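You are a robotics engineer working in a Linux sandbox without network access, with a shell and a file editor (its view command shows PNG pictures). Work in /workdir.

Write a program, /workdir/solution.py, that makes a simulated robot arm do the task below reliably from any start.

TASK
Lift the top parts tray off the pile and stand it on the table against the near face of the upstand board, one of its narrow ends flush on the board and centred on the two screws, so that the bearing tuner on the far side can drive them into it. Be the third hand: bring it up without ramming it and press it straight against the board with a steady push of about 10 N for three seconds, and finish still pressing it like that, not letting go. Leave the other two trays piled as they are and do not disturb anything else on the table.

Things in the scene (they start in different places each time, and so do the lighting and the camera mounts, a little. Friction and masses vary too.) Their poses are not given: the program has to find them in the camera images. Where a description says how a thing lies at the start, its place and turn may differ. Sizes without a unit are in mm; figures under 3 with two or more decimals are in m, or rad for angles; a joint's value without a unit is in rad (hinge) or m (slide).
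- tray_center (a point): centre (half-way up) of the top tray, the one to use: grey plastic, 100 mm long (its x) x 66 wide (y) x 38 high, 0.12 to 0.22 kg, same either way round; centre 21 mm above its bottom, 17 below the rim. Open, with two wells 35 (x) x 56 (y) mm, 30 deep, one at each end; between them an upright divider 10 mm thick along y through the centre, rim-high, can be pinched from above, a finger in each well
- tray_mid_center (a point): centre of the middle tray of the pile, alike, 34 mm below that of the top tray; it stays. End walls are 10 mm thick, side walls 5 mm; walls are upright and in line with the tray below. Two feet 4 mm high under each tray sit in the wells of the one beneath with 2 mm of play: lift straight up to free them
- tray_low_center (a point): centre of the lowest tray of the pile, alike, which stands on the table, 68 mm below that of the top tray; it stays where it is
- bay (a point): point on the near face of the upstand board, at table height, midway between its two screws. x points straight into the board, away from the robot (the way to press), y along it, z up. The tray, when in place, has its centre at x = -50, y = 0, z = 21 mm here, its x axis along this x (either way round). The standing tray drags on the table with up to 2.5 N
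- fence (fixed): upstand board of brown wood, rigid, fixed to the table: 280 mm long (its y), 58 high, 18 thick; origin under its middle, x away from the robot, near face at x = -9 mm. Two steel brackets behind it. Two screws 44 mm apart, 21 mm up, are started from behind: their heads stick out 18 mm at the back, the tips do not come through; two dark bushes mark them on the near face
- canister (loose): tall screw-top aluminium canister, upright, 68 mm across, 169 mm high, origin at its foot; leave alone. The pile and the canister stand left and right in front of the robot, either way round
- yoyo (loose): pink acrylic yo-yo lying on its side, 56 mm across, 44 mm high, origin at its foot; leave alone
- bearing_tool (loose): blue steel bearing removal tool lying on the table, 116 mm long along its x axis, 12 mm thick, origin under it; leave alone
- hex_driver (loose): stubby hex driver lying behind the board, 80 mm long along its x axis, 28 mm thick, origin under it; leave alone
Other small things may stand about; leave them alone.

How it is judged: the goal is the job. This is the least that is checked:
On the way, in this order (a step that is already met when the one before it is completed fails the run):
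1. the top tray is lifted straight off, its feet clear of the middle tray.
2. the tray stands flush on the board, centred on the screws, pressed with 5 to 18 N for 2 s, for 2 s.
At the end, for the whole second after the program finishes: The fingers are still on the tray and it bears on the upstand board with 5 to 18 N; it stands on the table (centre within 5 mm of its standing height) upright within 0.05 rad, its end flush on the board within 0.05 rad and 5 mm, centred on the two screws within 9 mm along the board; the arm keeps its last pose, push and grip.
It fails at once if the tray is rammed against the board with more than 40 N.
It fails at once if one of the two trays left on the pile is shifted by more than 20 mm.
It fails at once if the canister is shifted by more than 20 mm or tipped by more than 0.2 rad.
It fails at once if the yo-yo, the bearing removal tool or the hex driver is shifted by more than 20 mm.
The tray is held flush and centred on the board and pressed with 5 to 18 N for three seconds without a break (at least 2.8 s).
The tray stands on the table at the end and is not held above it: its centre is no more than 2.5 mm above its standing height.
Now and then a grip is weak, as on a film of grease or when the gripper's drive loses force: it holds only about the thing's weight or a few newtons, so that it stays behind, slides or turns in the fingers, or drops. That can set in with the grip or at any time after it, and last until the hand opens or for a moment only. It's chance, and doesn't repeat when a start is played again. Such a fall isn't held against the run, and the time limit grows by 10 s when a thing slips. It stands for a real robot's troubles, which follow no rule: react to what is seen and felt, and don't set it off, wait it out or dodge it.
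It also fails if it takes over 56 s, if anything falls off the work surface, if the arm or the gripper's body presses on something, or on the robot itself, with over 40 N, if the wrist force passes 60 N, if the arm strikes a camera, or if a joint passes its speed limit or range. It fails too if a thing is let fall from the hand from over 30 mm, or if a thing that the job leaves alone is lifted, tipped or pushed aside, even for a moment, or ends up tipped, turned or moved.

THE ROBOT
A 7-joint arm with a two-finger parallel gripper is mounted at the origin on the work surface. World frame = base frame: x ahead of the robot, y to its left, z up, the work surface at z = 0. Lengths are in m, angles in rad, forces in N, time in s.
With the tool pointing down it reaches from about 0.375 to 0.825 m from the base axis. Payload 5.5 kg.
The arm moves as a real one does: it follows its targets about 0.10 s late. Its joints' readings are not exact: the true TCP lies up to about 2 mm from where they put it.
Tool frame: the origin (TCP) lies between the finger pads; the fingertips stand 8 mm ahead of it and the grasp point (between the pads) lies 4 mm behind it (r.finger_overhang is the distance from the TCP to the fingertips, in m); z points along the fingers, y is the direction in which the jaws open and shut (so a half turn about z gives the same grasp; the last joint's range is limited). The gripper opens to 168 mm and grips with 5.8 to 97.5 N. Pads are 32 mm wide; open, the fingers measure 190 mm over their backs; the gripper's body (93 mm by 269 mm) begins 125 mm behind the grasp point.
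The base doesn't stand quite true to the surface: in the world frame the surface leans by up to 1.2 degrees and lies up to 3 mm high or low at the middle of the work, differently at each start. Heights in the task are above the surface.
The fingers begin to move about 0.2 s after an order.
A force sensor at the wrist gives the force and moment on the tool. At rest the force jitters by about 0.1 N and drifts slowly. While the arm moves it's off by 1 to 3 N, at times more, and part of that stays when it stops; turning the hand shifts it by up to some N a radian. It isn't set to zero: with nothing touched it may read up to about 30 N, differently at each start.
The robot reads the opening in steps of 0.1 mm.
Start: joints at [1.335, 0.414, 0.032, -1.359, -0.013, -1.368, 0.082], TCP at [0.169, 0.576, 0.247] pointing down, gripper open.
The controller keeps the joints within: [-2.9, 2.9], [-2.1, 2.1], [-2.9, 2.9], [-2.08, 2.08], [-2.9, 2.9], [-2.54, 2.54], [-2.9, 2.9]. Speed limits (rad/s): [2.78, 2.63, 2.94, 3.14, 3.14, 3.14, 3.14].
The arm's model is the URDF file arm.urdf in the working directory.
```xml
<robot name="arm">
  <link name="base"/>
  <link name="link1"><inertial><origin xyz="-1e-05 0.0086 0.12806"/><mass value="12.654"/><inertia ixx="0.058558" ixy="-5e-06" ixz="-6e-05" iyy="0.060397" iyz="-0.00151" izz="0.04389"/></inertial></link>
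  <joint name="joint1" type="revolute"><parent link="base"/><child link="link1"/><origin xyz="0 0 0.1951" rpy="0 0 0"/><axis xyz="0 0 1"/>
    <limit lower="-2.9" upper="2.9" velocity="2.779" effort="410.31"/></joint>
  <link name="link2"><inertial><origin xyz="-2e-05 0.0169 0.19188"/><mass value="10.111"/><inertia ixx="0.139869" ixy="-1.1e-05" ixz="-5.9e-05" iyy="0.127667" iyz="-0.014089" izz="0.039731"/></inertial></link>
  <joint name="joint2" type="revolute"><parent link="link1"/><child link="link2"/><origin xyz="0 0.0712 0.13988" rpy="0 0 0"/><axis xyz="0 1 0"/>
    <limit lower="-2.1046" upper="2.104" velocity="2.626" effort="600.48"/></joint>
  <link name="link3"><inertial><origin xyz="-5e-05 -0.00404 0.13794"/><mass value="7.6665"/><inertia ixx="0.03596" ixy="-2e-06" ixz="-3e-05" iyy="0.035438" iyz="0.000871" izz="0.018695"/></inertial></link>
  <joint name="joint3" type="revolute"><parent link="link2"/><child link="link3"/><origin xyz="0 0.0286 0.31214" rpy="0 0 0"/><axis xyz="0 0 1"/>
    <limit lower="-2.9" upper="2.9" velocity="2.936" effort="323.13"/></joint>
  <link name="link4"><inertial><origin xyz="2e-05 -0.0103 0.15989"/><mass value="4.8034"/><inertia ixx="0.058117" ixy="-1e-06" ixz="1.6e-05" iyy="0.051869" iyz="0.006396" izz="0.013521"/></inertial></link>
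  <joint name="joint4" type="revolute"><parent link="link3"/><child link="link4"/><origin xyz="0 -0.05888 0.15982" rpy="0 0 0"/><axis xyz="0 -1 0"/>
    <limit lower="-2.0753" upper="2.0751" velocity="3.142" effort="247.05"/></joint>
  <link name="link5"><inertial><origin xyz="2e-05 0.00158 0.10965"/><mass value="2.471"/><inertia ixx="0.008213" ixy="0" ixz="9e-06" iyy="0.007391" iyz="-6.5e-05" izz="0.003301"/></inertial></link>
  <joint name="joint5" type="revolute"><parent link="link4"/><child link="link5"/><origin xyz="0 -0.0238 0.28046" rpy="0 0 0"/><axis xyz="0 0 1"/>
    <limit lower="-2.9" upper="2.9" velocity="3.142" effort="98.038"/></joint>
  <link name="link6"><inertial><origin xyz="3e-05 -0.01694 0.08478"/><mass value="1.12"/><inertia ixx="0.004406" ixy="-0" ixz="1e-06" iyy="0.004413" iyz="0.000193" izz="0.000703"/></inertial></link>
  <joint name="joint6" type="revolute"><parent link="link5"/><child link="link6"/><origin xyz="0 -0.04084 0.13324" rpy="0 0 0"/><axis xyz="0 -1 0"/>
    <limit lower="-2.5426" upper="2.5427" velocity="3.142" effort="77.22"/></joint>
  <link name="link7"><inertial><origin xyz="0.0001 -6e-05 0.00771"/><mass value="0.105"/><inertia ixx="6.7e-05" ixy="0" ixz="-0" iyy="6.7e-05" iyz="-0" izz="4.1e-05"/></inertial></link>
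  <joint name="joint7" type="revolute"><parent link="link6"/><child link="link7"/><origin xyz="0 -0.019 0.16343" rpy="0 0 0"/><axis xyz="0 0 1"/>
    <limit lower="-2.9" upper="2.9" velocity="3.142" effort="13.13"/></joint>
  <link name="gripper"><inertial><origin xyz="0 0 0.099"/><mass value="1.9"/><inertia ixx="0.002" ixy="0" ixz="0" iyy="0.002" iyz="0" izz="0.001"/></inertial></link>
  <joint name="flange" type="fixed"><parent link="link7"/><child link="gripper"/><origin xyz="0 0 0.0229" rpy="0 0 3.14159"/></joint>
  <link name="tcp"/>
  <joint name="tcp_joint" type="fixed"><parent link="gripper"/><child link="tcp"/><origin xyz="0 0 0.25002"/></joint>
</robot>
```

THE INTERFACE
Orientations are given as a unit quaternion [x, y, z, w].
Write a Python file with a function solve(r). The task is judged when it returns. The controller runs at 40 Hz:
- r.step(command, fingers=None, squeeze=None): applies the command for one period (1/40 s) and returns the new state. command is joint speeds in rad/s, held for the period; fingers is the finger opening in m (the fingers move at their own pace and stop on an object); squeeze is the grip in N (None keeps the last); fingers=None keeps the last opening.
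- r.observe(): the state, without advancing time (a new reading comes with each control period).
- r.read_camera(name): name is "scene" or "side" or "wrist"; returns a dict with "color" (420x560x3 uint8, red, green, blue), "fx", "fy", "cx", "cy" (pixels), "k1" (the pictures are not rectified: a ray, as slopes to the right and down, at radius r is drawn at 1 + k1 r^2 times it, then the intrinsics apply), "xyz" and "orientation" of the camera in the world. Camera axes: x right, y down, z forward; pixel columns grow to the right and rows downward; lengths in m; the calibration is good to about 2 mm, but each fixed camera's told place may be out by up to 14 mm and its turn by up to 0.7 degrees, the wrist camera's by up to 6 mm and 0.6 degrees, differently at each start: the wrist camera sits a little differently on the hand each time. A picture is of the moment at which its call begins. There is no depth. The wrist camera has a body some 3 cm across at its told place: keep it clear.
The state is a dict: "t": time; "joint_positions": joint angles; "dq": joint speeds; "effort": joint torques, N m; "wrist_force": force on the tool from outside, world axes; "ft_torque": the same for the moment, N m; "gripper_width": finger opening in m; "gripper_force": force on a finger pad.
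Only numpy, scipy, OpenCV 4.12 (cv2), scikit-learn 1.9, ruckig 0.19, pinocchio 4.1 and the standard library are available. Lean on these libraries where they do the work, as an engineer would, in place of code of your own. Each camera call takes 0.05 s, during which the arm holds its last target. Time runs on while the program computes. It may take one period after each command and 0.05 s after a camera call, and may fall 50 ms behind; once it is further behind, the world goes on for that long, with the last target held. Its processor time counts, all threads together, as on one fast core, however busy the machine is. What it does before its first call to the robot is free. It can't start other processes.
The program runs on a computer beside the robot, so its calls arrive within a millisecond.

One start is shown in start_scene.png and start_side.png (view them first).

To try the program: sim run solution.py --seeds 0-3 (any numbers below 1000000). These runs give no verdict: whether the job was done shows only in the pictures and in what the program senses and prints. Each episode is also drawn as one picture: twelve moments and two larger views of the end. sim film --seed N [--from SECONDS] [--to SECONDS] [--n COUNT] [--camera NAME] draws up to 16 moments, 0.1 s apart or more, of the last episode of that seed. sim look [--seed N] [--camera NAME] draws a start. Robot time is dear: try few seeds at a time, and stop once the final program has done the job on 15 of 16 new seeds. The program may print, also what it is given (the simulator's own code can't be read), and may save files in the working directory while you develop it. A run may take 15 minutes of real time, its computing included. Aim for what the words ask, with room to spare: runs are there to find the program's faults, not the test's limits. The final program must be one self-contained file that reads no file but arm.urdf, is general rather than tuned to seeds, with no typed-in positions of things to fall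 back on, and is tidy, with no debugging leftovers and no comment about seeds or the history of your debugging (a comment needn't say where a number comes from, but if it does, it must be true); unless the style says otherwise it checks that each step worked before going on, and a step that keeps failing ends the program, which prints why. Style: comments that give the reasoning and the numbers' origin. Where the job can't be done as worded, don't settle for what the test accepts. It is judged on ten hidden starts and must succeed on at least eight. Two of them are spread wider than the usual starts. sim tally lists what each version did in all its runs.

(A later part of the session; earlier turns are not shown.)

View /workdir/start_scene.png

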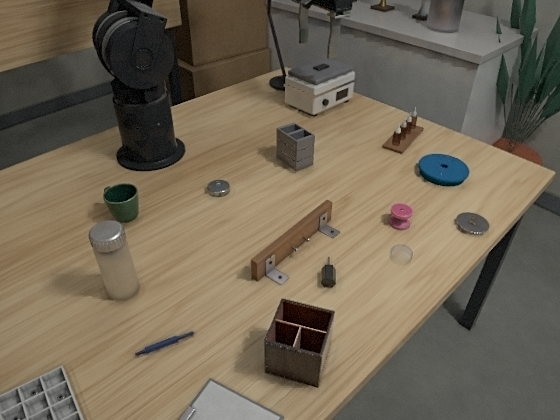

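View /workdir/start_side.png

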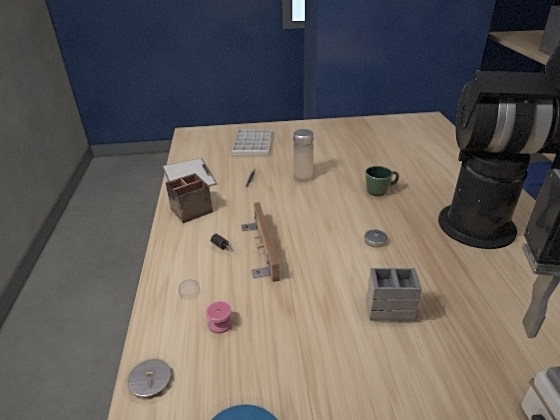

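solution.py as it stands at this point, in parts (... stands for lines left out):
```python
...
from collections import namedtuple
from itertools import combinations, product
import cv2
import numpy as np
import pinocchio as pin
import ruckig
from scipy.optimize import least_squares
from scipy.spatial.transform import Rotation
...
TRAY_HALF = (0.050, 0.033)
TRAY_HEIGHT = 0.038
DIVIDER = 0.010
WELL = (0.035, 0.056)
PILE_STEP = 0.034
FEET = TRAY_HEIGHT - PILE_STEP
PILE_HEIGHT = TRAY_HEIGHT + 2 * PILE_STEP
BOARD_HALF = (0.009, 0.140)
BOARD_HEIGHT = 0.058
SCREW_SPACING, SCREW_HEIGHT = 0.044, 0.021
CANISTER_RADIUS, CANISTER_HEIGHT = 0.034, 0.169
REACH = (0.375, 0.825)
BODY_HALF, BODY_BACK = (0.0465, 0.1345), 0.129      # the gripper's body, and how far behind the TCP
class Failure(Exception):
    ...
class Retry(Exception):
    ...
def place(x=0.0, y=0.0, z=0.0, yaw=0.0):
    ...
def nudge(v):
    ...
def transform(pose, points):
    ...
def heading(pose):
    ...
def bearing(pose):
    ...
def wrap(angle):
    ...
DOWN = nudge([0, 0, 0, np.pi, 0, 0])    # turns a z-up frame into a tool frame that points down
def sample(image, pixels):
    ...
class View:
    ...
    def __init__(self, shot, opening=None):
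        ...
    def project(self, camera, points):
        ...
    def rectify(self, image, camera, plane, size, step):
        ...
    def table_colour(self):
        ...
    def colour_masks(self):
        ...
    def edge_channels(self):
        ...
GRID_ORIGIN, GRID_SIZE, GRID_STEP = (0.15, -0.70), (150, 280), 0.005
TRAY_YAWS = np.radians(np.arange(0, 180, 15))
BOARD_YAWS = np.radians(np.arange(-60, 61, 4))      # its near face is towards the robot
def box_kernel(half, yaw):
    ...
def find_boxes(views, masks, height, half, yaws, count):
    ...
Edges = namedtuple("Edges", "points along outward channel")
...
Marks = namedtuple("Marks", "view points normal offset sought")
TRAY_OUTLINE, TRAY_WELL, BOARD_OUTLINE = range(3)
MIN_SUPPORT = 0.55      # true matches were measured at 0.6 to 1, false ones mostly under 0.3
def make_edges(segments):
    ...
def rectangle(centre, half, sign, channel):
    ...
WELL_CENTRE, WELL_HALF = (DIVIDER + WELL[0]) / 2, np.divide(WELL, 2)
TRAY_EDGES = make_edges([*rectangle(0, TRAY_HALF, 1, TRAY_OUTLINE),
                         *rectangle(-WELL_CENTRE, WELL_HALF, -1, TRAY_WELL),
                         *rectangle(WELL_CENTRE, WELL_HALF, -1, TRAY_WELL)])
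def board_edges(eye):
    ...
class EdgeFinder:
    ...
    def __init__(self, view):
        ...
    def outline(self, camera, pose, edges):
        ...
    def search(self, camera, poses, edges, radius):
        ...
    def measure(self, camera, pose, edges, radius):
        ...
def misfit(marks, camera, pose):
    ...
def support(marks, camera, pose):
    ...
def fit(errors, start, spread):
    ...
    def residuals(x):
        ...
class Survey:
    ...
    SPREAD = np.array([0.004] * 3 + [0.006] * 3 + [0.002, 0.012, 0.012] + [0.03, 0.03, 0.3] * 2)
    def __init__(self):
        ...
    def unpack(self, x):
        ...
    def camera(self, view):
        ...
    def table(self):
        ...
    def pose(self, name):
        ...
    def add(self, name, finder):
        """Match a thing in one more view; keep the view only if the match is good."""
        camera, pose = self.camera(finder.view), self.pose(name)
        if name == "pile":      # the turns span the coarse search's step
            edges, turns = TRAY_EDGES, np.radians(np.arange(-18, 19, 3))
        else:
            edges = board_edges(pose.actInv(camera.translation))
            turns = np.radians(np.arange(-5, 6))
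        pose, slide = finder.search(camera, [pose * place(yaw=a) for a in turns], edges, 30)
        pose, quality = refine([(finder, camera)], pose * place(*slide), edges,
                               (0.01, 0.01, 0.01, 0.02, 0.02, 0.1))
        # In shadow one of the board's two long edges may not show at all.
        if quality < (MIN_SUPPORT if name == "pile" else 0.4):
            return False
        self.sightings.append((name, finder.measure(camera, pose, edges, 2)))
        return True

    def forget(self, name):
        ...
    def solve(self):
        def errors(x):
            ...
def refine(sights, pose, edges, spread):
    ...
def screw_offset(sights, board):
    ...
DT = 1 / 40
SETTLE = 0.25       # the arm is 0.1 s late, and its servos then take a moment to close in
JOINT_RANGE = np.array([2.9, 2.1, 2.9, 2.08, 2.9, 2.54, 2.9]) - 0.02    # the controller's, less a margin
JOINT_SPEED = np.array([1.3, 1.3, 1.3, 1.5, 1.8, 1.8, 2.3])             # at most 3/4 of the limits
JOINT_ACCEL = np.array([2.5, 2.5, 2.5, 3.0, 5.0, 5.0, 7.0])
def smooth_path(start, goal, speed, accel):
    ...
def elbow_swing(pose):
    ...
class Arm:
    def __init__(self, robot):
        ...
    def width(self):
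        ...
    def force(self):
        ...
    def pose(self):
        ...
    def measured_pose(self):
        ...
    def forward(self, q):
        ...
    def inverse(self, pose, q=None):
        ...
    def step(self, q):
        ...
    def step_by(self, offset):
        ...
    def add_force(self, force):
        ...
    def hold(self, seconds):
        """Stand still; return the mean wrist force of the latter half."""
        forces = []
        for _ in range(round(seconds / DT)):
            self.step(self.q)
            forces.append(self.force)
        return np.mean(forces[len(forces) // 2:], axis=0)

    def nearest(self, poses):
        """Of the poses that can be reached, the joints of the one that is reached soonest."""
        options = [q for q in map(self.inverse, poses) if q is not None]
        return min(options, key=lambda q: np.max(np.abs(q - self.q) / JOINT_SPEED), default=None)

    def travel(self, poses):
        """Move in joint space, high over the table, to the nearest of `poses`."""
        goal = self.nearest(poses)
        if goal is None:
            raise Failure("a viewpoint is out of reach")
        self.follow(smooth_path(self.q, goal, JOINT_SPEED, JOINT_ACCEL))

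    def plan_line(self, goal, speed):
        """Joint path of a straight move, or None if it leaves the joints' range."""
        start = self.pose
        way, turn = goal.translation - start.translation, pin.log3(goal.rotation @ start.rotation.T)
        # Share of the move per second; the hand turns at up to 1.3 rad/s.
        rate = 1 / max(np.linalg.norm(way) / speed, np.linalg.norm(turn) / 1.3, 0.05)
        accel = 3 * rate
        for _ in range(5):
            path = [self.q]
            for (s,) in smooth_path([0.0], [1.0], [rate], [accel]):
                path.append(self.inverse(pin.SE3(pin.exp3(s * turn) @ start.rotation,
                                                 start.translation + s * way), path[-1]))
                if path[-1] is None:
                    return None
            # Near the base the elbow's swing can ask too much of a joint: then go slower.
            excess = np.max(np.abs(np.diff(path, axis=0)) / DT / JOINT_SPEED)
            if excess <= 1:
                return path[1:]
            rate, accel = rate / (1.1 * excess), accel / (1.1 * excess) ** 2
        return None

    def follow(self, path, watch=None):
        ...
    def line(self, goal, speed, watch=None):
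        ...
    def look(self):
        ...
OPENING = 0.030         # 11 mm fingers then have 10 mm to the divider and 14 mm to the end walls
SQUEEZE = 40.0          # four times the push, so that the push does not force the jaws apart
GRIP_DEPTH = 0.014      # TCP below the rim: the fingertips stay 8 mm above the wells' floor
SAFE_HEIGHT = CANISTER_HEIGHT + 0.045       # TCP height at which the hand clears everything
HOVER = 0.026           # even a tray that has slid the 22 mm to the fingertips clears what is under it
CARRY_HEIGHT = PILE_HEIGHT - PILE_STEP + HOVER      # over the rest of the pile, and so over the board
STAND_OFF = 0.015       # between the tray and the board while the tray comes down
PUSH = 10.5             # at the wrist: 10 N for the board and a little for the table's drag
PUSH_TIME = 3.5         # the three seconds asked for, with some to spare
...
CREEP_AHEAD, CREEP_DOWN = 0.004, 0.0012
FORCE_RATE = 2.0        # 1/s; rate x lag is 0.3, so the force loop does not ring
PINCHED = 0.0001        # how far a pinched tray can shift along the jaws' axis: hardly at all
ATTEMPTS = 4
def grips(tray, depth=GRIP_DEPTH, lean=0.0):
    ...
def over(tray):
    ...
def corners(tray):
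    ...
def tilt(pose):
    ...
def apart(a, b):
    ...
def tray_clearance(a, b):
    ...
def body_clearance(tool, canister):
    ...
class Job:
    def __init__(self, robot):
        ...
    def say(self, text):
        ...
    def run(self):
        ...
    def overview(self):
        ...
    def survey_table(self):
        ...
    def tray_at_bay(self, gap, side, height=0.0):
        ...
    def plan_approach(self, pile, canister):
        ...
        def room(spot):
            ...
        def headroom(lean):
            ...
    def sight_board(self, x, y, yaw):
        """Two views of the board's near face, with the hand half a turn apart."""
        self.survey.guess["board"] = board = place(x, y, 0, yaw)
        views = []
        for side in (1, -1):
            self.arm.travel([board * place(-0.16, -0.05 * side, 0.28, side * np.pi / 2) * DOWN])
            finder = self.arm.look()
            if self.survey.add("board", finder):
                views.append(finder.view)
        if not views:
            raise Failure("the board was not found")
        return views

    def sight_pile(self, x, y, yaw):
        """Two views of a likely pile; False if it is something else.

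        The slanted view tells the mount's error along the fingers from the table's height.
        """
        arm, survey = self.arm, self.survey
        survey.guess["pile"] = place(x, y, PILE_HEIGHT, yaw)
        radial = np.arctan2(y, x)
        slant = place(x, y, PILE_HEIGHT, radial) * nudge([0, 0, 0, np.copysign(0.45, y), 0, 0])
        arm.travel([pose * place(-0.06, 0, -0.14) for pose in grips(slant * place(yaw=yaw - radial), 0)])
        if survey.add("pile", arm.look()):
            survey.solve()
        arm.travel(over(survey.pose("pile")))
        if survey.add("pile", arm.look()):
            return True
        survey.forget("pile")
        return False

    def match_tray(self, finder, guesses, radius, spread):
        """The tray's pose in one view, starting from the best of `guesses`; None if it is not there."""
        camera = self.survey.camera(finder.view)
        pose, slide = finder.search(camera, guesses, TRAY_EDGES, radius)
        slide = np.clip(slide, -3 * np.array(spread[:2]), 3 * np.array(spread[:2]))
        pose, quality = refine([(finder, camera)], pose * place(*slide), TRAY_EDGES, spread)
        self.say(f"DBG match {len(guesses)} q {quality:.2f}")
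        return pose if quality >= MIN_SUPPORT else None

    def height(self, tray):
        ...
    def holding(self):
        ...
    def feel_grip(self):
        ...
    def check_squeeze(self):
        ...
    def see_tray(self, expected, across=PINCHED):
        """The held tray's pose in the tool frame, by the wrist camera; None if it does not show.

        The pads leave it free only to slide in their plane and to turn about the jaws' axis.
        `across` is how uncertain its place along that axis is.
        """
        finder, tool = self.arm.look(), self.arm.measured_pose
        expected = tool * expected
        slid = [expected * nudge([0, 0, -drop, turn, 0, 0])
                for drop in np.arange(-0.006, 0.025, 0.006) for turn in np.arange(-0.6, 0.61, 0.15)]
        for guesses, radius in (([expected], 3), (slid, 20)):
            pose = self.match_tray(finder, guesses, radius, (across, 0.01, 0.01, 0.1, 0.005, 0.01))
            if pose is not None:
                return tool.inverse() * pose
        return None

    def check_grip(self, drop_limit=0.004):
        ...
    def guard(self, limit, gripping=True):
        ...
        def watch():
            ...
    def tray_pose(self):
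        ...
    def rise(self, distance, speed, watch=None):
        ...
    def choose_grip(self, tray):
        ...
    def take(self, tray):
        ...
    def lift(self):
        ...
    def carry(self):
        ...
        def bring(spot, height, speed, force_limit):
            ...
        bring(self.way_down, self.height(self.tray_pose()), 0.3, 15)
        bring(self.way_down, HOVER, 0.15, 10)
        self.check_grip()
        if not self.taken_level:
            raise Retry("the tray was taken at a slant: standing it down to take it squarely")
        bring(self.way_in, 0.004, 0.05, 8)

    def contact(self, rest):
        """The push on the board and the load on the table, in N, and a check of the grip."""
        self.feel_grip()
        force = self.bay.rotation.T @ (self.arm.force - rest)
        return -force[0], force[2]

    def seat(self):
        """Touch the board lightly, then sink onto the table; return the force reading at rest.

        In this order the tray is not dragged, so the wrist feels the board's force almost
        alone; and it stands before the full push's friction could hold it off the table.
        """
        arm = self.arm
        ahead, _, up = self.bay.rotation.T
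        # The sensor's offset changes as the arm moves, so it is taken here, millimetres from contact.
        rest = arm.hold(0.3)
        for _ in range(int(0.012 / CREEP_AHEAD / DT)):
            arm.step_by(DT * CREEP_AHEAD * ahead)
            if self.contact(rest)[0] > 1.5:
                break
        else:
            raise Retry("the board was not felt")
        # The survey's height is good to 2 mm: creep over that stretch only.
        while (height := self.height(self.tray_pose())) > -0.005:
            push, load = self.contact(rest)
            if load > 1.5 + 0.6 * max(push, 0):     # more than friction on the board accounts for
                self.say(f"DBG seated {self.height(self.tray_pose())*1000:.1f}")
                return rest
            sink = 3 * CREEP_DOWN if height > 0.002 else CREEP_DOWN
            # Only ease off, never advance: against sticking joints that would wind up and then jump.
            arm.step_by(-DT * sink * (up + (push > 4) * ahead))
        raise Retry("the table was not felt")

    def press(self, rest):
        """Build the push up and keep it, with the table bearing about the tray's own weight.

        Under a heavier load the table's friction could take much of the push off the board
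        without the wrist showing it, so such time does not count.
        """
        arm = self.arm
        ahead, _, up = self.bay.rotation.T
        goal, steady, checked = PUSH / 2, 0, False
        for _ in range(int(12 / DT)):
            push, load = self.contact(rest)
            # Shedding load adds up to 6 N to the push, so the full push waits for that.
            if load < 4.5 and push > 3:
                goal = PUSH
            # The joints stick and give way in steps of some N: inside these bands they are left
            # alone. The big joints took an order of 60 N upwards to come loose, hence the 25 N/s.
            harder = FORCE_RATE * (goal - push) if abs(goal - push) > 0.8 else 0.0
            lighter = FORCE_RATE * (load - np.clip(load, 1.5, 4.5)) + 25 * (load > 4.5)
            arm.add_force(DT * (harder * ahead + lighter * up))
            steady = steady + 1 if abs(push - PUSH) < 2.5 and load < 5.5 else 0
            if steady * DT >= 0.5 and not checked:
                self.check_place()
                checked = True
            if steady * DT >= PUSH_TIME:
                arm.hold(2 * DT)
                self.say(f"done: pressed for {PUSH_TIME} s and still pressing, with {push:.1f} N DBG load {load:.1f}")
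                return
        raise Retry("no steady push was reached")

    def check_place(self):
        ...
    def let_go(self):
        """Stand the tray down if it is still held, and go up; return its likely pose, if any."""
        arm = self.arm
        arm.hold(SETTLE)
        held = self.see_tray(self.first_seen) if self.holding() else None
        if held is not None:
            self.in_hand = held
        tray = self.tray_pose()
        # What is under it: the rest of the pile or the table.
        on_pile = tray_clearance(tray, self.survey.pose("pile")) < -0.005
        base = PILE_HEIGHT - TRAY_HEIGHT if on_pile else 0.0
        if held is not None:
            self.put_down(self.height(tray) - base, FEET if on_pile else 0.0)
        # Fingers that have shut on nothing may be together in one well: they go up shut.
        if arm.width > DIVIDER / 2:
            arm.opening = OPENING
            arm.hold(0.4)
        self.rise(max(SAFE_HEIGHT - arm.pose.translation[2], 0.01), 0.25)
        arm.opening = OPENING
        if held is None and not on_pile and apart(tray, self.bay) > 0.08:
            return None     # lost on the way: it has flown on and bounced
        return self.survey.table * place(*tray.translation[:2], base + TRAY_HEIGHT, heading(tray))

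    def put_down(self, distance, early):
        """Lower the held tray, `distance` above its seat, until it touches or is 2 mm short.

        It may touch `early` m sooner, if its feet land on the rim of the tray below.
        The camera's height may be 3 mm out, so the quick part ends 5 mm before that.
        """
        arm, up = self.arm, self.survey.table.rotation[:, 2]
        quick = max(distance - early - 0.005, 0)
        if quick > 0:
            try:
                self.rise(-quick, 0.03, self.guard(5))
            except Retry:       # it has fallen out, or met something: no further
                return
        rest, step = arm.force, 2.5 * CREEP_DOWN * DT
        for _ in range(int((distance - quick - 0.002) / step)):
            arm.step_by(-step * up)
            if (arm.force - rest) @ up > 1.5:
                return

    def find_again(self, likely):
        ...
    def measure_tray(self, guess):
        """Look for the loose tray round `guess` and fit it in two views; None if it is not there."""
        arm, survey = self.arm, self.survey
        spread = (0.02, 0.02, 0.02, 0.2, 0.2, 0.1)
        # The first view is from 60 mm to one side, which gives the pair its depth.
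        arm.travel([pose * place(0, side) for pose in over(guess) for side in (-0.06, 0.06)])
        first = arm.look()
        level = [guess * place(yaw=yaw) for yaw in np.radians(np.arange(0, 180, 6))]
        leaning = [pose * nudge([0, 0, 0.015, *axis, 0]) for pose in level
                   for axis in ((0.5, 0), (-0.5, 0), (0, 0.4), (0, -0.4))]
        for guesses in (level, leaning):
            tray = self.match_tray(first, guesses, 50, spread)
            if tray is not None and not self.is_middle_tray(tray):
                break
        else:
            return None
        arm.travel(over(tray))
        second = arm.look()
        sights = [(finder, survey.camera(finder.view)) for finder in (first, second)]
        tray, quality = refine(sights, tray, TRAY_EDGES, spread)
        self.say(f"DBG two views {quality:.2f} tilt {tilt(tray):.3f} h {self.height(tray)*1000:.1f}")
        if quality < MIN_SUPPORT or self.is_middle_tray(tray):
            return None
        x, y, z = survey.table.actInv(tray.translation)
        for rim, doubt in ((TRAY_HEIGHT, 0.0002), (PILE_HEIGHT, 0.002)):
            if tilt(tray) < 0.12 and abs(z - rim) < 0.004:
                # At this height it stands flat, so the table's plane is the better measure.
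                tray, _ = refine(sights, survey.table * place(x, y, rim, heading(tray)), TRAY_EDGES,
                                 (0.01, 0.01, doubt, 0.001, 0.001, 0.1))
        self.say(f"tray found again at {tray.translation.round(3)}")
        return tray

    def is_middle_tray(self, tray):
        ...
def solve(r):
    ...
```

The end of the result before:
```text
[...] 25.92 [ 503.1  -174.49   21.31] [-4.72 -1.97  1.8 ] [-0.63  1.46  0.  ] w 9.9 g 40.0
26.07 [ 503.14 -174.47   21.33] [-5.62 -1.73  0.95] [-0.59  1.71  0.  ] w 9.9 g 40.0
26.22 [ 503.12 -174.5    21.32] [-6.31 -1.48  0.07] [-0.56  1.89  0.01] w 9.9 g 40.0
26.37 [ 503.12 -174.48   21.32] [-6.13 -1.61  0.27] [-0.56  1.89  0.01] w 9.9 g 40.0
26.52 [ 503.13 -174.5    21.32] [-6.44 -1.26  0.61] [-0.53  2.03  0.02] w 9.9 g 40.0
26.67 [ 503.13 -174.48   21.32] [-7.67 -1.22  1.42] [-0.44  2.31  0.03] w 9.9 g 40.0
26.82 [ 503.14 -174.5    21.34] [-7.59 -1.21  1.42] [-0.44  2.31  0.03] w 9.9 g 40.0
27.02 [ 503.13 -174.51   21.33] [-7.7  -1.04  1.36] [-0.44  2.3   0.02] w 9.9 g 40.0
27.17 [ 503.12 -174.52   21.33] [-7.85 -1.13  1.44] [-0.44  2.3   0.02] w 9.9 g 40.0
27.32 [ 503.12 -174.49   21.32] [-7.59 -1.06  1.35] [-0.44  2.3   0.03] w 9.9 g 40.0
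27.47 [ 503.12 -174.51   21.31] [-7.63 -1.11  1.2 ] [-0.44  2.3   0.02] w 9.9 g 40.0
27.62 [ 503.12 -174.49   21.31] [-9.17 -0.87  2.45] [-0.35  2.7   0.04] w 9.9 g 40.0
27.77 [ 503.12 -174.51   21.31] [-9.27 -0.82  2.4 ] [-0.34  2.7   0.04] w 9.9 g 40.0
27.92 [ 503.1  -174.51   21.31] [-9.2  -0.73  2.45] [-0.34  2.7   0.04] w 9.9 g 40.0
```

```bash
cd /workdir; python3 - <<'E'
import re
s=open('solution.py').read()
def rep(a,b):
    global s
    assert s.count(a)==1,(s.count(a),a); s=s.replace(a,b)
def between(a,b,new):
    global s
    i=s.index(a); j=s.index(b,i); s=s[:i]+new+s[j:]
s=re.sub(r'\n *self\.say\(f"DBG [^\n]*','',s)
rep(" DBG load {load:.1f}","")
between('''        """Move in joint space''',"    def plan_line",'''        """Move in joint space, high over the table, to the nearest of `poses`; False if none is in reach."""
        options = [q for q in map(self.inverse, poses) if q is not None]
        if options:
            goal = min(options, key=lambda q: np.max(np.abs(q - self.q) / JOINT_SPEED))
            self.follow(smooth_path(self.q, goal, JOINT_SPEED, JOINT_ACCEL))
        return bool(options)

''')
between("    def nearest(","    def travel(","")
rep('''            self.arm.travel([board * place(-0.16, -0.05 * side, 0.28, side * np.pi / 2) * DOWN])
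            finder = self.arm.look()
            if self.survey.add("board", finder):
                views.append(finder.view)
''','''            # From here the whole board is in the picture, beside the fingers.
            if self.arm.travel([board * place(-0.16, -0.05 * side, 0.28, side * np.pi / 2) * DOWN]):
                finder = self.arm.look()
                if self.survey.add("board", finder):
                    views.append(finder.view)
''')
between("        arm.travel([pose * place(-0.06, 0, -0.14)","            return True",'''        poses = [pose * place(-0.06, 0, -0.14) for pose in grips(slant * place(yaw=yaw - radial), 0)]
        if arm.travel(poses) and survey.add("pile", arm.look()):
            survey.solve()
        if arm.travel(over(survey.pose("pile"))) and survey.add("pile", arm.look()):
''')
rep('''        arm.travel([pose * place(0, side) for pose in over(guess) for side in (-0.06, 0.06)])
''','''        if not arm.travel([pose * place(0, side) for pose in over(guess) for side in (-0.06, 0.06)]):
            return None
''')
rep("def match_tray(self, finder, guesses, radius, spread):","def match_tray(self, finder, guesses, radius, spread, need=MIN_SUPPORT):")
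rep("return pose if quality >= MIN_SUPPORT else None","return pose if quality >= need else None")
rep('''        for guesses, radius in (([expected], 3), (slid, 20)):
            pose = self.match_tray(finder, guesses, radius, (across, 0.01, 0.01, 0.1, 0.005, 0.01))
''','''        spread = (across, 0.01, 0.01, 0.1, 0.005, 0.01)
        # The hand shades the tray; once every way of slipping has been tried, a fainter match will do.
        for guesses, radius, need in (([expected], 3, MIN_SUPPORT), (slid, 20, 0.4)):
            pose = self.match_tray(finder, guesses, radius, spread, need)
''')
between("    def contact(","    def seat(",'''    def contact(self, rest):
        """Check the grip; return the push on the board, the force along it and the table's load (N)."""
        self.feel_grip()
        return self.bay.rotation.T @ (self.arm.force - rest) * [-1, 1, 1]

''')
s=s.replace("push, load = self.contact(rest)\n            if load >","push, _, load = self.contact(rest)\n            if load >")
s=s.replace("push, load = self.contact(rest)","push, drag, load = self.contact(rest)")
rep("        ahead, _, up = self.bay.rotation.T\n        goal,","        goal,")
rep("            arm.add_force(DT * (harder * ahead + lighter * up))\n","            straighter = FORCE_RATE * (drag - np.clip(drag, -1, 1))\n            arm.add_force(DT * self.bay.rotation @ [harder, straighter, lighter])\n")
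between("        held = self.see_tray(self.first_seen)","        # Fingers that have shut",'''        held = self.holding()
        seen = self.see_tray(self.first_seen) if held else None
        if seen is not None:
            self.in_hand = seen
        tray = self.tray_pose()
        # What is under it: the rest of the pile, whose rim its feet may land on, or the table.
        on_pile = tray_clearance(tray, self.survey.pose("pile")) < -0.005
        base, early = (PILE_HEIGHT - TRAY_HEIGHT, FEET) if on_pile else (0.0, 0.0)
        if held:    # unseen, it may hang anywhere down to the fingertips
            self.put_down(self.height(tray) - base, early if seen is not None else HOVER)
''')
rep("if held is None and not on_pile and apart(tray, self.bay) > 0.08:","if not held and not on_pile and apart(tray, self.tray_at_bay(*self.way_down)) > 0.02:")
rep('''        It may touch `early` m sooner, if its feet land on the rim of the tray below.
        The camera's height may be 3 mm out, so the quick part ends 5 mm before that.''','''        It may touch up to `early` m sooner, and the camera's height may be 3 mm out:
        the quick part ends 5 mm before that.''')
open('solution.py','w').write(s)
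E
grep -n DBG solution.py; awk 'length>110' solution.py; cat solution.py
```

```text
"""Take the top tray off the pile, stand it against the upstand board and press."""
from collections import namedtuple
from itertools import combinations, product

import cv2
import numpy as np
import pinocchio as pin
import ruckig
from scipy.optimize import least_squares
from scipy.spatial.transform import Rotation

cv2.setNumThreads(1)    # all threads are charged for, so more of them gain nothing

# ---- Sizes, from the task description (m) ----
# A tray's frame is at the middle of its rim, x along its length; the board's is under its middle.
TRAY_HALF = (0.050, 0.033)
TRAY_HEIGHT = 0.038
DIVIDER = 0.010
WELL = (0.035, 0.056)
PILE_STEP = 0.034
FEET = TRAY_HEIGHT - PILE_STEP
PILE_HEIGHT = TRAY_HEIGHT + 2 * PILE_STEP
BOARD_HALF = (0.009, 0.140)
BOARD_HEIGHT = 0.058
SCREW_SPACING, SCREW_HEIGHT = 0.044, 0.021
CANISTER_RADIUS, CANISTER_HEIGHT = 0.034, 0.169
REACH = (0.375, 0.825)
BODY_HALF, BODY_BACK = (0.0465, 0.1345), 0.129      # the gripper's body, and how far behind the TCP


class Failure(Exception):
    """The job cannot go on."""


class Retry(Exception):
    """The tray is not where it should be: let go, look again and take it anew."""


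# ---------------------------------------------------------------- geometry

def place(x=0.0, y=0.0, z=0.0, yaw=0.0):
    return pin.SE3(pin.rpy.rpyToMatrix(0.0, 0.0, float(yaw)), np.array([x, y, z], float))


def nudge(v):
    """Pose from a shift v[:3] and a rotation vector v[3:]."""
    v = np.asarray(v, float)
    return pin.SE3(pin.exp3(v[3:]), v[:3].copy())


def transform(pose, points):
    return points @ pose.rotation.T + pose.translation


def heading(pose):
    return np.arctan2(pose.rotation[1, 0], pose.rotation[0, 0])


def bearing(pose):
    return np.arctan2(pose.translation[1], pose.translation[0])


def wrap(angle):
    return (angle + np.pi) % (2 * np.pi) - np.pi


DOWN = nudge([0, 0, 0, np.pi, 0, 0])    # turns a z-up frame into a tool frame that points down


# ---------------------------------------------------------------- pictures

def sample(image, pixels):
    """Bilinear look-up at an (n, m, 2) array of pixel positions."""
    return cv2.remap(image, pixels.astype(np.float32), None, cv2.INTER_LINEAR)


class View:
    """One undistorted picture, with the camera's told pose."""

    def __init__(self, shot, opening=None):
        self.K = np.array([[shot["fx"], 0, shot["cx"]], [0, shot["fy"], shot["cy"]], [0, 0, 1]])
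        self.told = pin.SE3(Rotation.from_quat(shot["orientation"]).as_matrix(),
                            np.array(shot["xyz"], float))
        self.rgb = cv2.undistort(shot["color"], self.K,
                                 np.array([shot["k1"], 0, 0, 0])).astype(np.float32)
        self.on_wrist = opening is not None
        self.free = np.zeros(self.rgb.shape[:2], np.float32)
        self.free[3:-3, 3:-3] = 1
        if self.on_wrist:
            # The hand's outline, read off wrist pictures, with 10 px added for the mount's play.
            # The fingertips are 0.24 m from the lens: each moves 730 px per m of opening.
            half = 730 * opening
            outline = [(276 - half, 214), (328 + half, 214), (378 + 1.5 * half, 282), (560, 282),
                       (560, 420), (0, 420), (0, 282), (250 - 1.5 * half, 282)]
            cv2.fillPoly(self.free, [np.array(outline, np.int32)], 0)

    def project(self, camera, points):
        p = transform(camera.inverse(), points) @ self.K.T
        return p[..., :2] / p[..., 2:]

    def rectify(self, image, camera, plane, size, step):
        """The image as it would lie on the xy plane of `plane`, at `step` m per pixel."""
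        rel = camera.inverse() * plane
        homography = self.K @ np.c_[rel.rotation[:, :2] * step, rel.translation]
        return cv2.warpPerspective(image, homography, size,
                                   flags=cv2.INTER_LINEAR | cv2.WARP_INVERSE_MAP)

    def table_colour(self):
        """Median colour over the work area, most of which is bare table."""
        grid = np.stack(np.meshgrid(np.linspace(*REACH, 30), np.linspace(-0.5, 0.5, 60)), -1)
        pixels = self.project(self.told, np.dstack([grid, np.zeros(grid.shape[:2])]))
        return np.median(sample(self.rgb, pixels)[sample(self.free, pixels) > 0.99], axis=0)

    def colour_masks(self):
        """Soft masks (grey, brown). Colour ratios against the table's do not change with the light."""
        log = np.log(cv2.GaussianBlur(self.rgb, (0, 0), 0.8) + 4)
        table = np.log(self.table_colour() + 4)
        red_green, red_blue = log[..., 0] - log[..., 1], log[..., 0] - log[..., 2]
        grey = (np.clip((0.7 - np.abs(red_blue) / (table[0] - table[2])) / 0.3, 0, 1)
                * np.clip((0.2 - np.abs(red_green)) / 0.08, 0, 1))
        brown = (np.clip((red_green - (table[0] - table[1]) - 0.04) / 0.06, 0, 1)
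                 * np.clip((red_blue - red_green - 0.03) / 0.05, 0, 1))     # not pink
        return grey.astype(np.float32), brown.astype(np.float32)

    def edge_channels(self):
        """Three channels, each of which rises on leaving a thing across one kind of edge.

        They are scaled so that an ordinary edge is a step of about 1.
        """
        red, green, blue = cv2.split(self.rgb)
        table = self.table_colour()
        warmth = (red - blue) / (table[0] - table[2])       # 0 on grey, 1 on the table
        darkness = -(red + green + blue) / (0.25 * table.sum())
        # 0 on the table. Against the light round about, as the board's foot often lies in deep shadow.
        unred = (green * table[0] / table[1] - red) / (0.12 * cv2.blur(red, (11, 11)) + 1)
        return np.dstack([warmth, darkness, unred]).astype(np.float32)


# ---------------------------------------------------------------- coarse search

GRID_ORIGIN, GRID_SIZE, GRID_STEP = (0.15, -0.70), (150, 280), 0.005
TRAY_YAWS = np.radians(np.arange(0, 180, 15))
BOARD_YAWS = np.radians(np.arange(-60, 61, 4))      # its near face is towards the robot


def box_kernel(half, yaw):
    """Mean inside a turned rectangle less the mean in a band round it."""
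    n = int((np.hypot(*half) + 0.03) / GRID_STEP) + 1
    x, y = np.meshgrid(*[np.arange(-n, n + 1) * GRID_STEP] * 2)
    out = np.maximum(np.abs(x * np.cos(yaw) + y * np.sin(yaw)) - half[0],
                     np.abs(y * np.cos(yaw) - x * np.sin(yaw)) - half[1])
    inside, band = out <= 0, (out > 0.008) & (out < 0.028)
    return (inside / inside.sum() - band / band.sum()).astype(np.float32)


def find_boxes(views, masks, height, half, yaws, count):
    """The best places (x, y, yaw) for a rectangle at `height` that shows in all the masks.

    Only at a thing's true height do the three cameras agree on its place.
    """
    kernels = [box_kernel(half, yaw) for yaw in yaws]
    plane = place(*GRID_ORIGIN, height)
    total = np.zeros((len(yaws),) + GRID_SIZE[::-1], np.float32)
    weights = np.zeros(GRID_SIZE[::-1], np.float32)
    for view, mask in zip(views, masks):
        top, seen = (view.rectify(image, view.told, plane, GRID_SIZE, GRID_STEP)
                     for image in (mask * view.free, view.free))
        # The wrist camera looks straight down and is better calibrated: it counts double.
        # The fixed cameras are allowed 15 mm each way for the error in their told pose.
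        weight = cv2.blur(seen, (13, 13)) ** 2 * (2 if view.on_wrist else 1)
        slack = np.ones((1, 1) if view.on_wrist else (7, 7), np.uint8)
        for layer, kernel in zip(total, kernels):
            layer += weight * cv2.dilate(cv2.filter2D(top, -1, kernel), slack)
        weights += weight
    score = total.max(axis=0) / np.maximum(weights, 2)
    x, y = np.meshgrid(*[o + GRID_STEP * np.arange(n) for o, n in zip(GRID_ORIGIN, GRID_SIZE)])
    score[np.abs(np.hypot(x, y) - np.mean(REACH)) > np.ptp(REACH) / 2 + 0.05] = -1
    found = []
    for _ in range(count):
        cell = np.unravel_index(score.argmax(), score.shape)
        found.append((x[cell], y[cell], yaws[total[:, cell[0], cell[1]].argmax()]))
        score[np.hypot(x - x[cell], y - y[cell]) < 0.06] = -1
    return found


# ---------------------------------------------------------------- edge fitting

# Points along a thing's edges, in its own frame: the way along the edge, the way out of
# the material, and which of View.edge_channels shows the edge.
Edges = namedtuple("Edges", "points along outward channel")
# Where those points were found: each lies on the image line normal . pixel = offset.
Marks = namedtuple("Marks", "view points normal offset sought")
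TRAY_OUTLINE, TRAY_WELL, BOARD_OUTLINE = range(3)
MIN_SUPPORT = 0.55      # true matches were measured at 0.6 to 1, false ones mostly under 0.3


def make_edges(segments):
    rows = []
    for start, end, outward, channel in segments:
        length = np.linalg.norm(end - start)
        along = (end - start) / length
        # Every 5 mm, keeping 4 mm from the corners, where two edges blur together.
        for s in np.linspace(0.004, length - 0.004, int(length / 0.005)):
            rows.append((start + s * along, along, outward, channel))
    return Edges(*map(np.array, zip(*rows)))


def rectangle(centre, half, sign, channel):
    for axis, side in product((0, 1), (-1, 1)):
        normal, span = side * np.eye(3)[axis], half[1 - axis] * np.eye(3)[1 - axis]
        middle = np.array([centre, 0, 0]) + half[axis] * normal
        yield middle - span, middle + span, sign * normal, channel


WELL_CENTRE, WELL_HALF = (DIVIDER + WELL[0]) / 2, np.divide(WELL, 2)
TRAY_EDGES = make_edges([*rectangle(0, TRAY_HALF, 1, TRAY_OUTLINE),
                         *rectangle(-WELL_CENTRE, WELL_HALF, -1, TRAY_WELL),
                         *rectangle(WELL_CENTRE, WELL_HALF, -1, TRAY_WELL)])


def board_edges(eye):
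    """The board's silhouette from `eye`: the edges between a seen and a hidden face."""
    half = np.array([*BOARD_HALF, BOARD_HEIGHT / 2])
    centre = np.array([0, 0, half[2]])
    segments = []
    for (i, j), a, b in product(combinations(range(3), 2), (-1, 1), (-1, 1)):
        faces = a * np.eye(3)[i], b * np.eye(3)[j]
        middle = centre + (faces[0] + faces[1]) * half
        seen = [face @ (eye - middle) > 0 for face in faces]
        if seen[0] != seen[1]:
            span = np.eye(3)[3 - i - j] * half
            segments.append((middle - span, middle + span, faces[0] + faces[1], BOARD_OUTLINE))
    return make_edges(segments)


class EdgeFinder:
    """Finds a model's edges in one view."""

    def __init__(self, view):
        self.view = view
        self.channels = view.edge_channels()

    def outline(self, camera, pose, edges):
        """The edge points' pixels and outward normals in the picture."""
        pixels, ahead, outside = (
            self.view.project(camera, transform(pose, edges.points + 0.001 * way))
            for way in (0, edges.along, edges.outward))
        normal = (ahead - pixels)[:, ::-1] * [1, -1]
        normal /= np.linalg.norm(normal, axis=1, keepdims=True)
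        return pixels, normal * np.sign(np.sum(normal * (outside - pixels), 1, keepdims=True))

    def search(self, camera, poses, edges, radius):
        """Try every pose at every image shift up to `radius` px.

        Returns the best pose, and the (x, y) slide in its own plane that gives the best shift.
        """
        smooth = cv2.GaussianBlur(self.channels, (0, 0), 1.2)
        slopes = np.stack([cv2.Sobel(smooth, -1, *order, ksize=1) for order in ((1, 0), (0, 1))])
        slopes *= self.view.free[..., None]
        # An ordinary edge gives about 0.6 here; the cap keeps a few harsh ones from outvoting the rest.
        slopes /= np.maximum(1, np.hypot(*slopes) / 0.4)
        slopes = np.pad(slopes.transpose(3, 0, 1, 2), [(0, 0), (0, 0), (radius,) * 2, (radius,) * 2])
        size = 2 * radius + 1
        best = (-np.inf, None, None)
        for pose in poses:
            pixels, normals = self.outline(camera, pose, edges)
            votes = np.zeros((size, size), np.float32)
            for (u, v), normal, channel in zip(np.rint(pixels).astype(int), normals, edges.channel):
                if 0 <= v < smooth.shape[0] and 0 <= u < smooth.shape[1]:
                    patch = slopes[channel, :, v:v + size, u:u + size]
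                    votes += float(normal[0]) * patch[0] + float(normal[1]) * patch[1]
            _, score, _, at = cv2.minMaxLoc(votes)
            if score > best[0]:
                best = (score, pose, np.array(at, float) - radius)
        _, pose, shift = best
        origin, *axes = self.view.project(camera, transform(pose, 0.01 * np.eye(3, k=-1)))
        return pose, 0.01 * np.linalg.solve((np.array(axes) - origin).T, shift)

    def measure(self, camera, pose, edges, radius):
        """Each edge point's steepest rise within `radius` px along its normal."""
        pixels, normal = self.outline(camera, pose, edges)
        steps = np.arange(-radius - 1, radius + 1.01, 0.25)
        lines = pixels[:, None] + steps[:, None] * normal[:, None]
        along = normal[:, None, ::-1] * [1, -1]
        rows = np.arange(len(pixels))
        profile = np.mean([sample(self.channels, lines + k * along)[rows, :, edges.channel]
                           for k in range(-2, 3)], axis=0)
        rise = cv2.GaussianBlur(profile[:, 8:] - profile[:, :-8], (5, 1), 1.0)      # over 2 px
        peak = rise.argmax(axis=1)
        visible = sample(self.view.free, lines).min(axis=1) > 0.99
        good = visible & (rise[rows, peak] > 0.15) & (peak > 0) & (peak < rise.shape[1] - 1)
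        offset = np.sum(normal * pixels, axis=1) + steps[4 + peak]
        return Marks(self.view, edges.points[good], normal[good], offset[good], visible.sum())


def misfit(marks, camera, pose):
    """Pixels from the model's edges to the marks."""
    pixels = marks.view.project(camera, transform(pose, marks.points))
    return np.sum(marks.normal * pixels, axis=1) - marks.offset


def support(marks, camera, pose):
    """Share of the model's visible edge points that have a mark within 1 px."""
    return np.sum(np.abs(misfit(marks, camera, pose)) < 1) / max(marks.sought, 30)


def fit(errors, start, spread):
    """Robust least squares on pixel errors, with a prior of zero +- `spread` on each unknown."""
    def residuals(x):
        # The arctangent caps a wrong mark's pull. Neighbouring marks share their
        # errors, so each counts as good to only 1.5 px against the prior.
        return np.r_[np.arctan(errors(x * spread)) / 1.5, x]
    return least_squares(residuals, start / spread, method="lm", ftol=1e-4).x * spread


class Survey:
    """Joint estimate of the wrist camera's mount, the table's plane, the pile and the board.

    The mount may be 6 mm out, more than the 2 mm of play in the pile. Views with the hand
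    turned and tilted different ways tell that error apart from the things' own places.
    """

    # Mount shift and turn, table height and lean: about 0.6 of the task's limits.
    # Then x, y and yaw of the pile and of the board, about the coarse search's result.
< truncated lines 325-805 >
...s pose in the tool frame, by the wrist camera; None if it does not show.

        The pads leave it free only to slide in their plane and to turn about the jaws' axis.
        `across` is how uncertain its place along that axis is.
        """
        finder, tool = self.arm.look(), self.arm.measured_pose
        expected = tool * expected
        slid = [expected * nudge([0, 0, -drop, turn, 0, 0])
                for drop in np.arange(-0.006, 0.025, 0.006) for turn in np.arange(-0.6, 0.61, 0.15)]
        spread = (across, 0.01, 0.01, 0.1, 0.005, 0.01)
        # The hand shades the tray; once every way of slipping has been tried, a fainter match will do.
        for guesses, radius, need in (([expected], 3, MIN_SUPPORT), (slid, 20, 0.4)):
            pose = self.match_tray(finder, guesses, radius, spread, need)
            if pose is not None:
                return tool.inverse() * pose
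        return None

    def check_grip(self, drop_limit=0.004):
        """Compare the tray with how it looked when gripped; give the attempt up if it has slipped.

        The camera's scatter was measured at up to 1 mm sideways, 3 mm in height and 0.03 rad.
        """
        self.feel_grip()
        seen = self.see_tray(self.first_seen)
        if seen is None:
            raise Retry("the tray does not show between the fingers")
        change = self.first_seen.inverse() * seen
        _, side, rise = change.translation
        turn = np.linalg.norm(pin.log3(change.rotation))
        # A hanging tray cannot slide upwards, and believing so would run it into the table.
        self.in_hand = self.gripped * place(0, side, min(rise, 0))
        if abs(side) > 0.003 or -rise > drop_limit or turn > 0.05:
            raise Retry(f"the tray has slipped by {1000 * np.hypot(side, rise):.0f} mm and {turn:.2f} rad")

    def guard(self, limit, gripping=True):
        """A watch that breaks a move off when the wrist force changes by `limit` N."""
        rest = self.arm.force

        def watch():
            if gripping:
                self.feel_grip()
            if np.linalg.norm(self.arm.force - rest) > limit:
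                raise Retry("the hand ran into something")
        return watch

    # ---- the steps

    def tray_pose(self):
        return self.arm.pose * self.in_hand

    def rise(self, distance, speed, watch=None):
        self.arm.line(place(*distance * self.survey.table.rotation[:, 2]) * self.arm.pose, speed, watch)

    def choose_grip(self, tray):
        """The tool pose for the grip, and the tray's frame with x towards the end that will be pressed."""
        arm = self.arm
        options = []
        for frame in (tray, tray * place(yaw=np.pi)):
            turn = wrap(heading(self.bay) - heading(frame))
            for grip in grips(frame, lean=self.lean):
                q = arm.inverse(grip)
                # The last joint must have the range to turn the tray to the board.
                if q is not None and abs(q[6] + bearing(self.bay) - bearing(tray) - turn) < 2.6:
                    options.append((2 * abs(q[6] - arm.q[6]) + abs(turn), grip, frame))
        if not options:
            raise Failure("the tray is out of reach")
        return min(options, key=lambda option: option[0])[1:]

    def take(self, tray):
        """Pinch the divider, a finger in each well."""
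        arm = self.arm
        if np.abs(transform(self.bay.inverse(), corners(tray))[:, 0]).min() < 0.003:
            # It may be touching the board: have the closing fingers draw it off, not jam it on.
            tray = self.bay * place(-0.003) * self.bay.inverse() * tray
        grip, tray = self.choose_grip(tray)
        self.taken_level = tilt(self.survey.table.inverse() * tray) < 0.02
        self.in_hand = self.first_seen = grip.inverse() * tray
        if abs(wrap(heading(grip) - heading(arm.pose))) > 1:
            arm.travel([place(z=arm.pose.translation[2] - grip.translation[2]) * grip])
        arm.line(grip * place(z=-0.035), 0.25, self.guard(15, gripping=False))
        arm.line(grip, 0.05, self.guard(8, gripping=False))
        arm.opening, arm.squeeze = 0.0, SQUEEZE
        arm.hold(0.5)
        self.feel_grip()
        seen = self.see_tray(self.in_hand, across=0.003)
        if seen is None or np.linalg.norm(seen.translation - self.in_hand.translation) > 0.007:
            raise Retry("the tray is not where it should be between the fingers")
        # The closing fingers centre the tray; its height and slant are still its support's.
        x, y, _ = self.in_hand.actInv(seen.translation)
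        self.in_hand = self.gripped = self.in_hand * place(x, y)
        self.first_seen = seen
        self.check_squeeze()
        self.say("tray gripped")

    def lift(self):
        """Straight up; slowly at first, as the joints' friction would swing the feet past their play."""
        # A tray that is taken anew before the board need not go over the pile's height.
        offset = self.tray_at_bay(*self.way_down).inverse() * self.tray_pose()
        in_place = np.linalg.norm(offset.translation) < 0.02 and abs(heading(offset)) < 0.1
        self.rise(0.007, 0.008, self.guard(12))
        rest = (HOVER if in_place else CARRY_HEIGHT) - self.height(self.tray_pose())
        self.rise(max(rest, 0.005), 0.15, self.guard(12))
        self.check_grip()
        self.check_squeeze()
        self.say("tray lifted")

    def carry(self):
        """Across at the lifted height, then down to a few mm from the board and the table."""
        def bring(spot, height, speed, force_limit):
            goal = self.tray_at_bay(*spot, height) * self.in_hand.inverse()
            self.arm.line(goal, speed, self.guard(force_limit))

        # The force limits lie above the 4 N or so by which the sensor is off in such moves.
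        bring(self.way_down, self.height(self.tray_pose()), 0.3, 15)
        bring(self.way_down, HOVER, 0.15, 10)
        self.check_grip()
        if not self.taken_level:
            raise Retry("the tray was taken at a slant: standing it down to take it squarely")
        bring(self.way_in, 0.004, 0.05, 8)

    def contact(self, rest):
        """Check the grip; return the push on the board, the force along it and the table's load (N)."""
        self.feel_grip()
        return self.bay.rotation.T @ (self.arm.force - rest) * [-1, 1, 1]

    def seat(self):
        """Touch the board lightly, then sink onto the table; return the force reading at rest.

        In this order the tray is not dragged, so the wrist feels the board's force almost
        alone; and it stands before the full push's friction could hold it off the table.
        """
        arm = self.arm
        ahead, _, up = self.bay.rotation.T
        # The sensor's offset changes as the arm moves, so it is taken here, millimetres from contact.
        rest = arm.hold(0.3)
        for _ in range(int(0.012 / CREEP_AHEAD / DT)):
            arm.step_by(DT * CREEP_AHEAD * ahead)
            if self.contact(rest)[0] > 1.5:
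                break
        else:
            raise Retry("the board was not felt")
        # The survey's height is good to 2 mm: creep over that stretch only.
        while (height := self.height(self.tray_pose())) > -0.005:
            push, _, load = self.contact(rest)
            if load > 1.5 + 0.6 * max(push, 0):     # more than friction on the board accounts for
                return rest
            sink = 3 * CREEP_DOWN if height > 0.002 else CREEP_DOWN
            # Only ease off, never advance: against sticking joints that would wind up and then jump.
            arm.step_by(-DT * sink * (up + (push > 4) * ahead))
        raise Retry("the table was not felt")

    def press(self, rest):
        """Build the push up and keep it, with the table bearing about the tray's own weight.

        Under a heavier load the table's friction could take much of the push off the board
        without the wrist showing it, so such time does not count.
        """
        arm = self.arm
        goal, steady, checked = PUSH / 2, 0, False
        for _ in range(int(12 / DT)):
            push, drag, load = self.contact(rest)
            # Shedding load adds up to 6 N to the push, so the full push waits for that.
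            if load < 4.5 and push > 3:
                goal = PUSH
            # The joints stick and give way in steps of some N: inside these bands they are left
            # alone. The big joints took an order of 60 N upwards to come loose, hence the 25 N/s.
            harder = FORCE_RATE * (goal - push) if abs(goal - push) > 0.8 else 0.0
            lighter = FORCE_RATE * (load - np.clip(load, 1.5, 4.5)) + 25 * (load > 4.5)
            straighter = FORCE_RATE * (drag - np.clip(drag, -1, 1))
            arm.add_force(DT * self.bay.rotation @ [harder, straighter, lighter])
            steady = steady + 1 if abs(push - PUSH) < 2.5 and load < 5.5 else 0
            if steady * DT >= 0.5 and not checked:
                self.check_place()
                checked = True
            if steady * DT >= PUSH_TIME:
                arm.hold(2 * DT)
                self.say(f"done: pressed for {PUSH_TIME} s and still pressing, with {push:.1f} N")
                return
        raise Retry("no steady push was reached")

    def check_place(self):
        """By the camera, the tray must be inside the task's limits, with room for the camera's error."""
        self.check_grip(drop_limit=np.inf)      # it stands on the table, so it cannot drop
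        tray = self.bay.inverse() * self.arm.measured_pose * self.in_hand
        gap, side = -tray.translation[0] - TRAY_HALF[0], tray.translation[1]
        self.say(f"tray {1000 * gap:.1f} mm from the board and {1000 * side:.1f} mm off centre")
        if gap > 0.004 or abs(side - self.way_in[1]) > 0.004:
            raise Retry("the tray is not in its place")

    # ---- after a slip

    def let_go(self):
        """Stand the tray down if it is still held, and go up; return its likely pose, if any."""
        arm = self.arm
        arm.hold(SETTLE)
        held = self.holding()
        seen = self.see_tray(self.first_seen) if held else None
        if seen is not None:
            self.in_hand = seen
        tray = self.tray_pose()
        # What is under it: the rest of the pile, whose rim its feet may land on, or the table.
        on_pile = tray_clearance(tray, self.survey.pose("pile")) < -0.005
        base, early = (PILE_HEIGHT - TRAY_HEIGHT, FEET) if on_pile else (0.0, 0.0)
        if held:    # unseen, it may hang anywhere down to the fingertips
            self.put_down(self.height(tray) - base, early if seen is not None else HOVER)
        # Fingers that have shut on nothing may be together in one well: they go up shut.
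        if arm.width > DIVIDER / 2:
            arm.opening = OPENING
            arm.hold(0.4)
        self.rise(max(SAFE_HEIGHT - arm.pose.translation[2], 0.01), 0.25)
        arm.opening = OPENING
        if not held and not on_pile and apart(tray, self.tray_at_bay(*self.way_down)) > 0.02:
            return None     # lost on the way: it has flown on and bounced
        return self.survey.table * place(*tray.translation[:2], base + TRAY_HEIGHT, heading(tray))

    def put_down(self, distance, early):
        """Lower the held tray, `distance` above its seat, until it touches or is 2 mm short.

        It may touch up to `early` m sooner, and the camera's height may be 3 mm out:
        the quick part ends 5 mm before that.
        """
        arm, up = self.arm, self.survey.table.rotation[:, 2]
        quick = max(distance - early - 0.005, 0)
        if quick > 0:
            try:
                self.rise(-quick, 0.03, self.guard(5))
            except Retry:       # it has fallen out, or met something: no further
                return
        rest, step = arm.force, 2.5 * CREEP_DOWN * DT
        for _ in range(int((distance - quick - 0.002) / step)):
            arm.step_by(-step * up)
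            if (arm.force - rest) @ up > 1.5:
                return

    def find_again(self, likely):
        """The loose tray's pose: first where it is likely to be, then wherever the cameras suggest."""
        if likely is not None and (tray := self.measure_tray(likely)) is not None:
            return tray
        pile = self.survey.pose("pile")
        views = self.overview()
        grey = [view.colour_masks()[0] for view in views]
        spots = [self.survey.table * place(x, y, TRAY_HEIGHT, yaw)
                 for x, y, yaw in find_boxes(views, grey, TRAY_HEIGHT, TRAY_HALF, TRAY_YAWS, 4)]
        spots = [spot for spot in spots if apart(spot, pile) > 0.06]
        for guess in spots[:1] + [pile] + spots[1:2]:
            if (tray := self.measure_tray(guess)) is not None:
                return tray
        raise Failure("the tray is nowhere to be seen with its wells up")

    def measure_tray(self, guess):
        """Look for the loose tray round `guess` and fit it in two views; None if it is not there."""
        arm, survey = self.arm, self.survey
        spread = (0.02, 0.02, 0.02, 0.2, 0.2, 0.1)
        # The first view is from 60 mm to one side, which gives the pair its depth.
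        if not arm.travel([pose * place(0, side) for pose in over(guess) for side in (-0.06, 0.06)]):
            return None
        first = arm.look()
        level = [guess * place(yaw=yaw) for yaw in np.radians(np.arange(0, 180, 6))]
        leaning = [pose * nudge([0, 0, 0.015, *axis, 0]) for pose in level
                   for axis in ((0.5, 0), (-0.5, 0), (0, 0.4), (0, -0.4))]
        for guesses in (level, leaning):
            tray = self.match_tray(first, guesses, 50, spread)
            if tray is not None and not self.is_middle_tray(tray):
                break
        else:
            return None
        arm.travel(over(tray))
        second = arm.look()
        sights = [(finder, survey.camera(finder.view)) for finder in (first, second)]
        tray, quality = refine(sights, tray, TRAY_EDGES, spread)
        if quality < MIN_SUPPORT or self.is_middle_tray(tray):
            return None
        x, y, z = survey.table.actInv(tray.translation)
        for rim, doubt in ((TRAY_HEIGHT, 0.0002), (PILE_HEIGHT, 0.002)):
            if tilt(tray) < 0.12 and abs(z - rim) < 0.004:
                # At this height it stands flat, so the table's plane is the better measure.
                tray, _ = refine(sights, survey.table * place(x, y, rim, heading(tray)), TRAY_EDGES,
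                                 (0.01, 0.01, doubt, 0.001, 0.001, 0.1))
        self.say(f"tray found again at {tray.translation.round(3)}")
        return tray

    def is_middle_tray(self, tray):
        middle = self.survey.pose("pile") * place(z=-PILE_STEP)
        return np.linalg.norm(tray.translation - middle.translation) < PILE_STEP / 2


def solve(r):
    job = Job(r)
    try:
        job.run()
    except Failure as reason:
        job.arm.hold(DT)
        job.say(f"stopped: {reason}")
```

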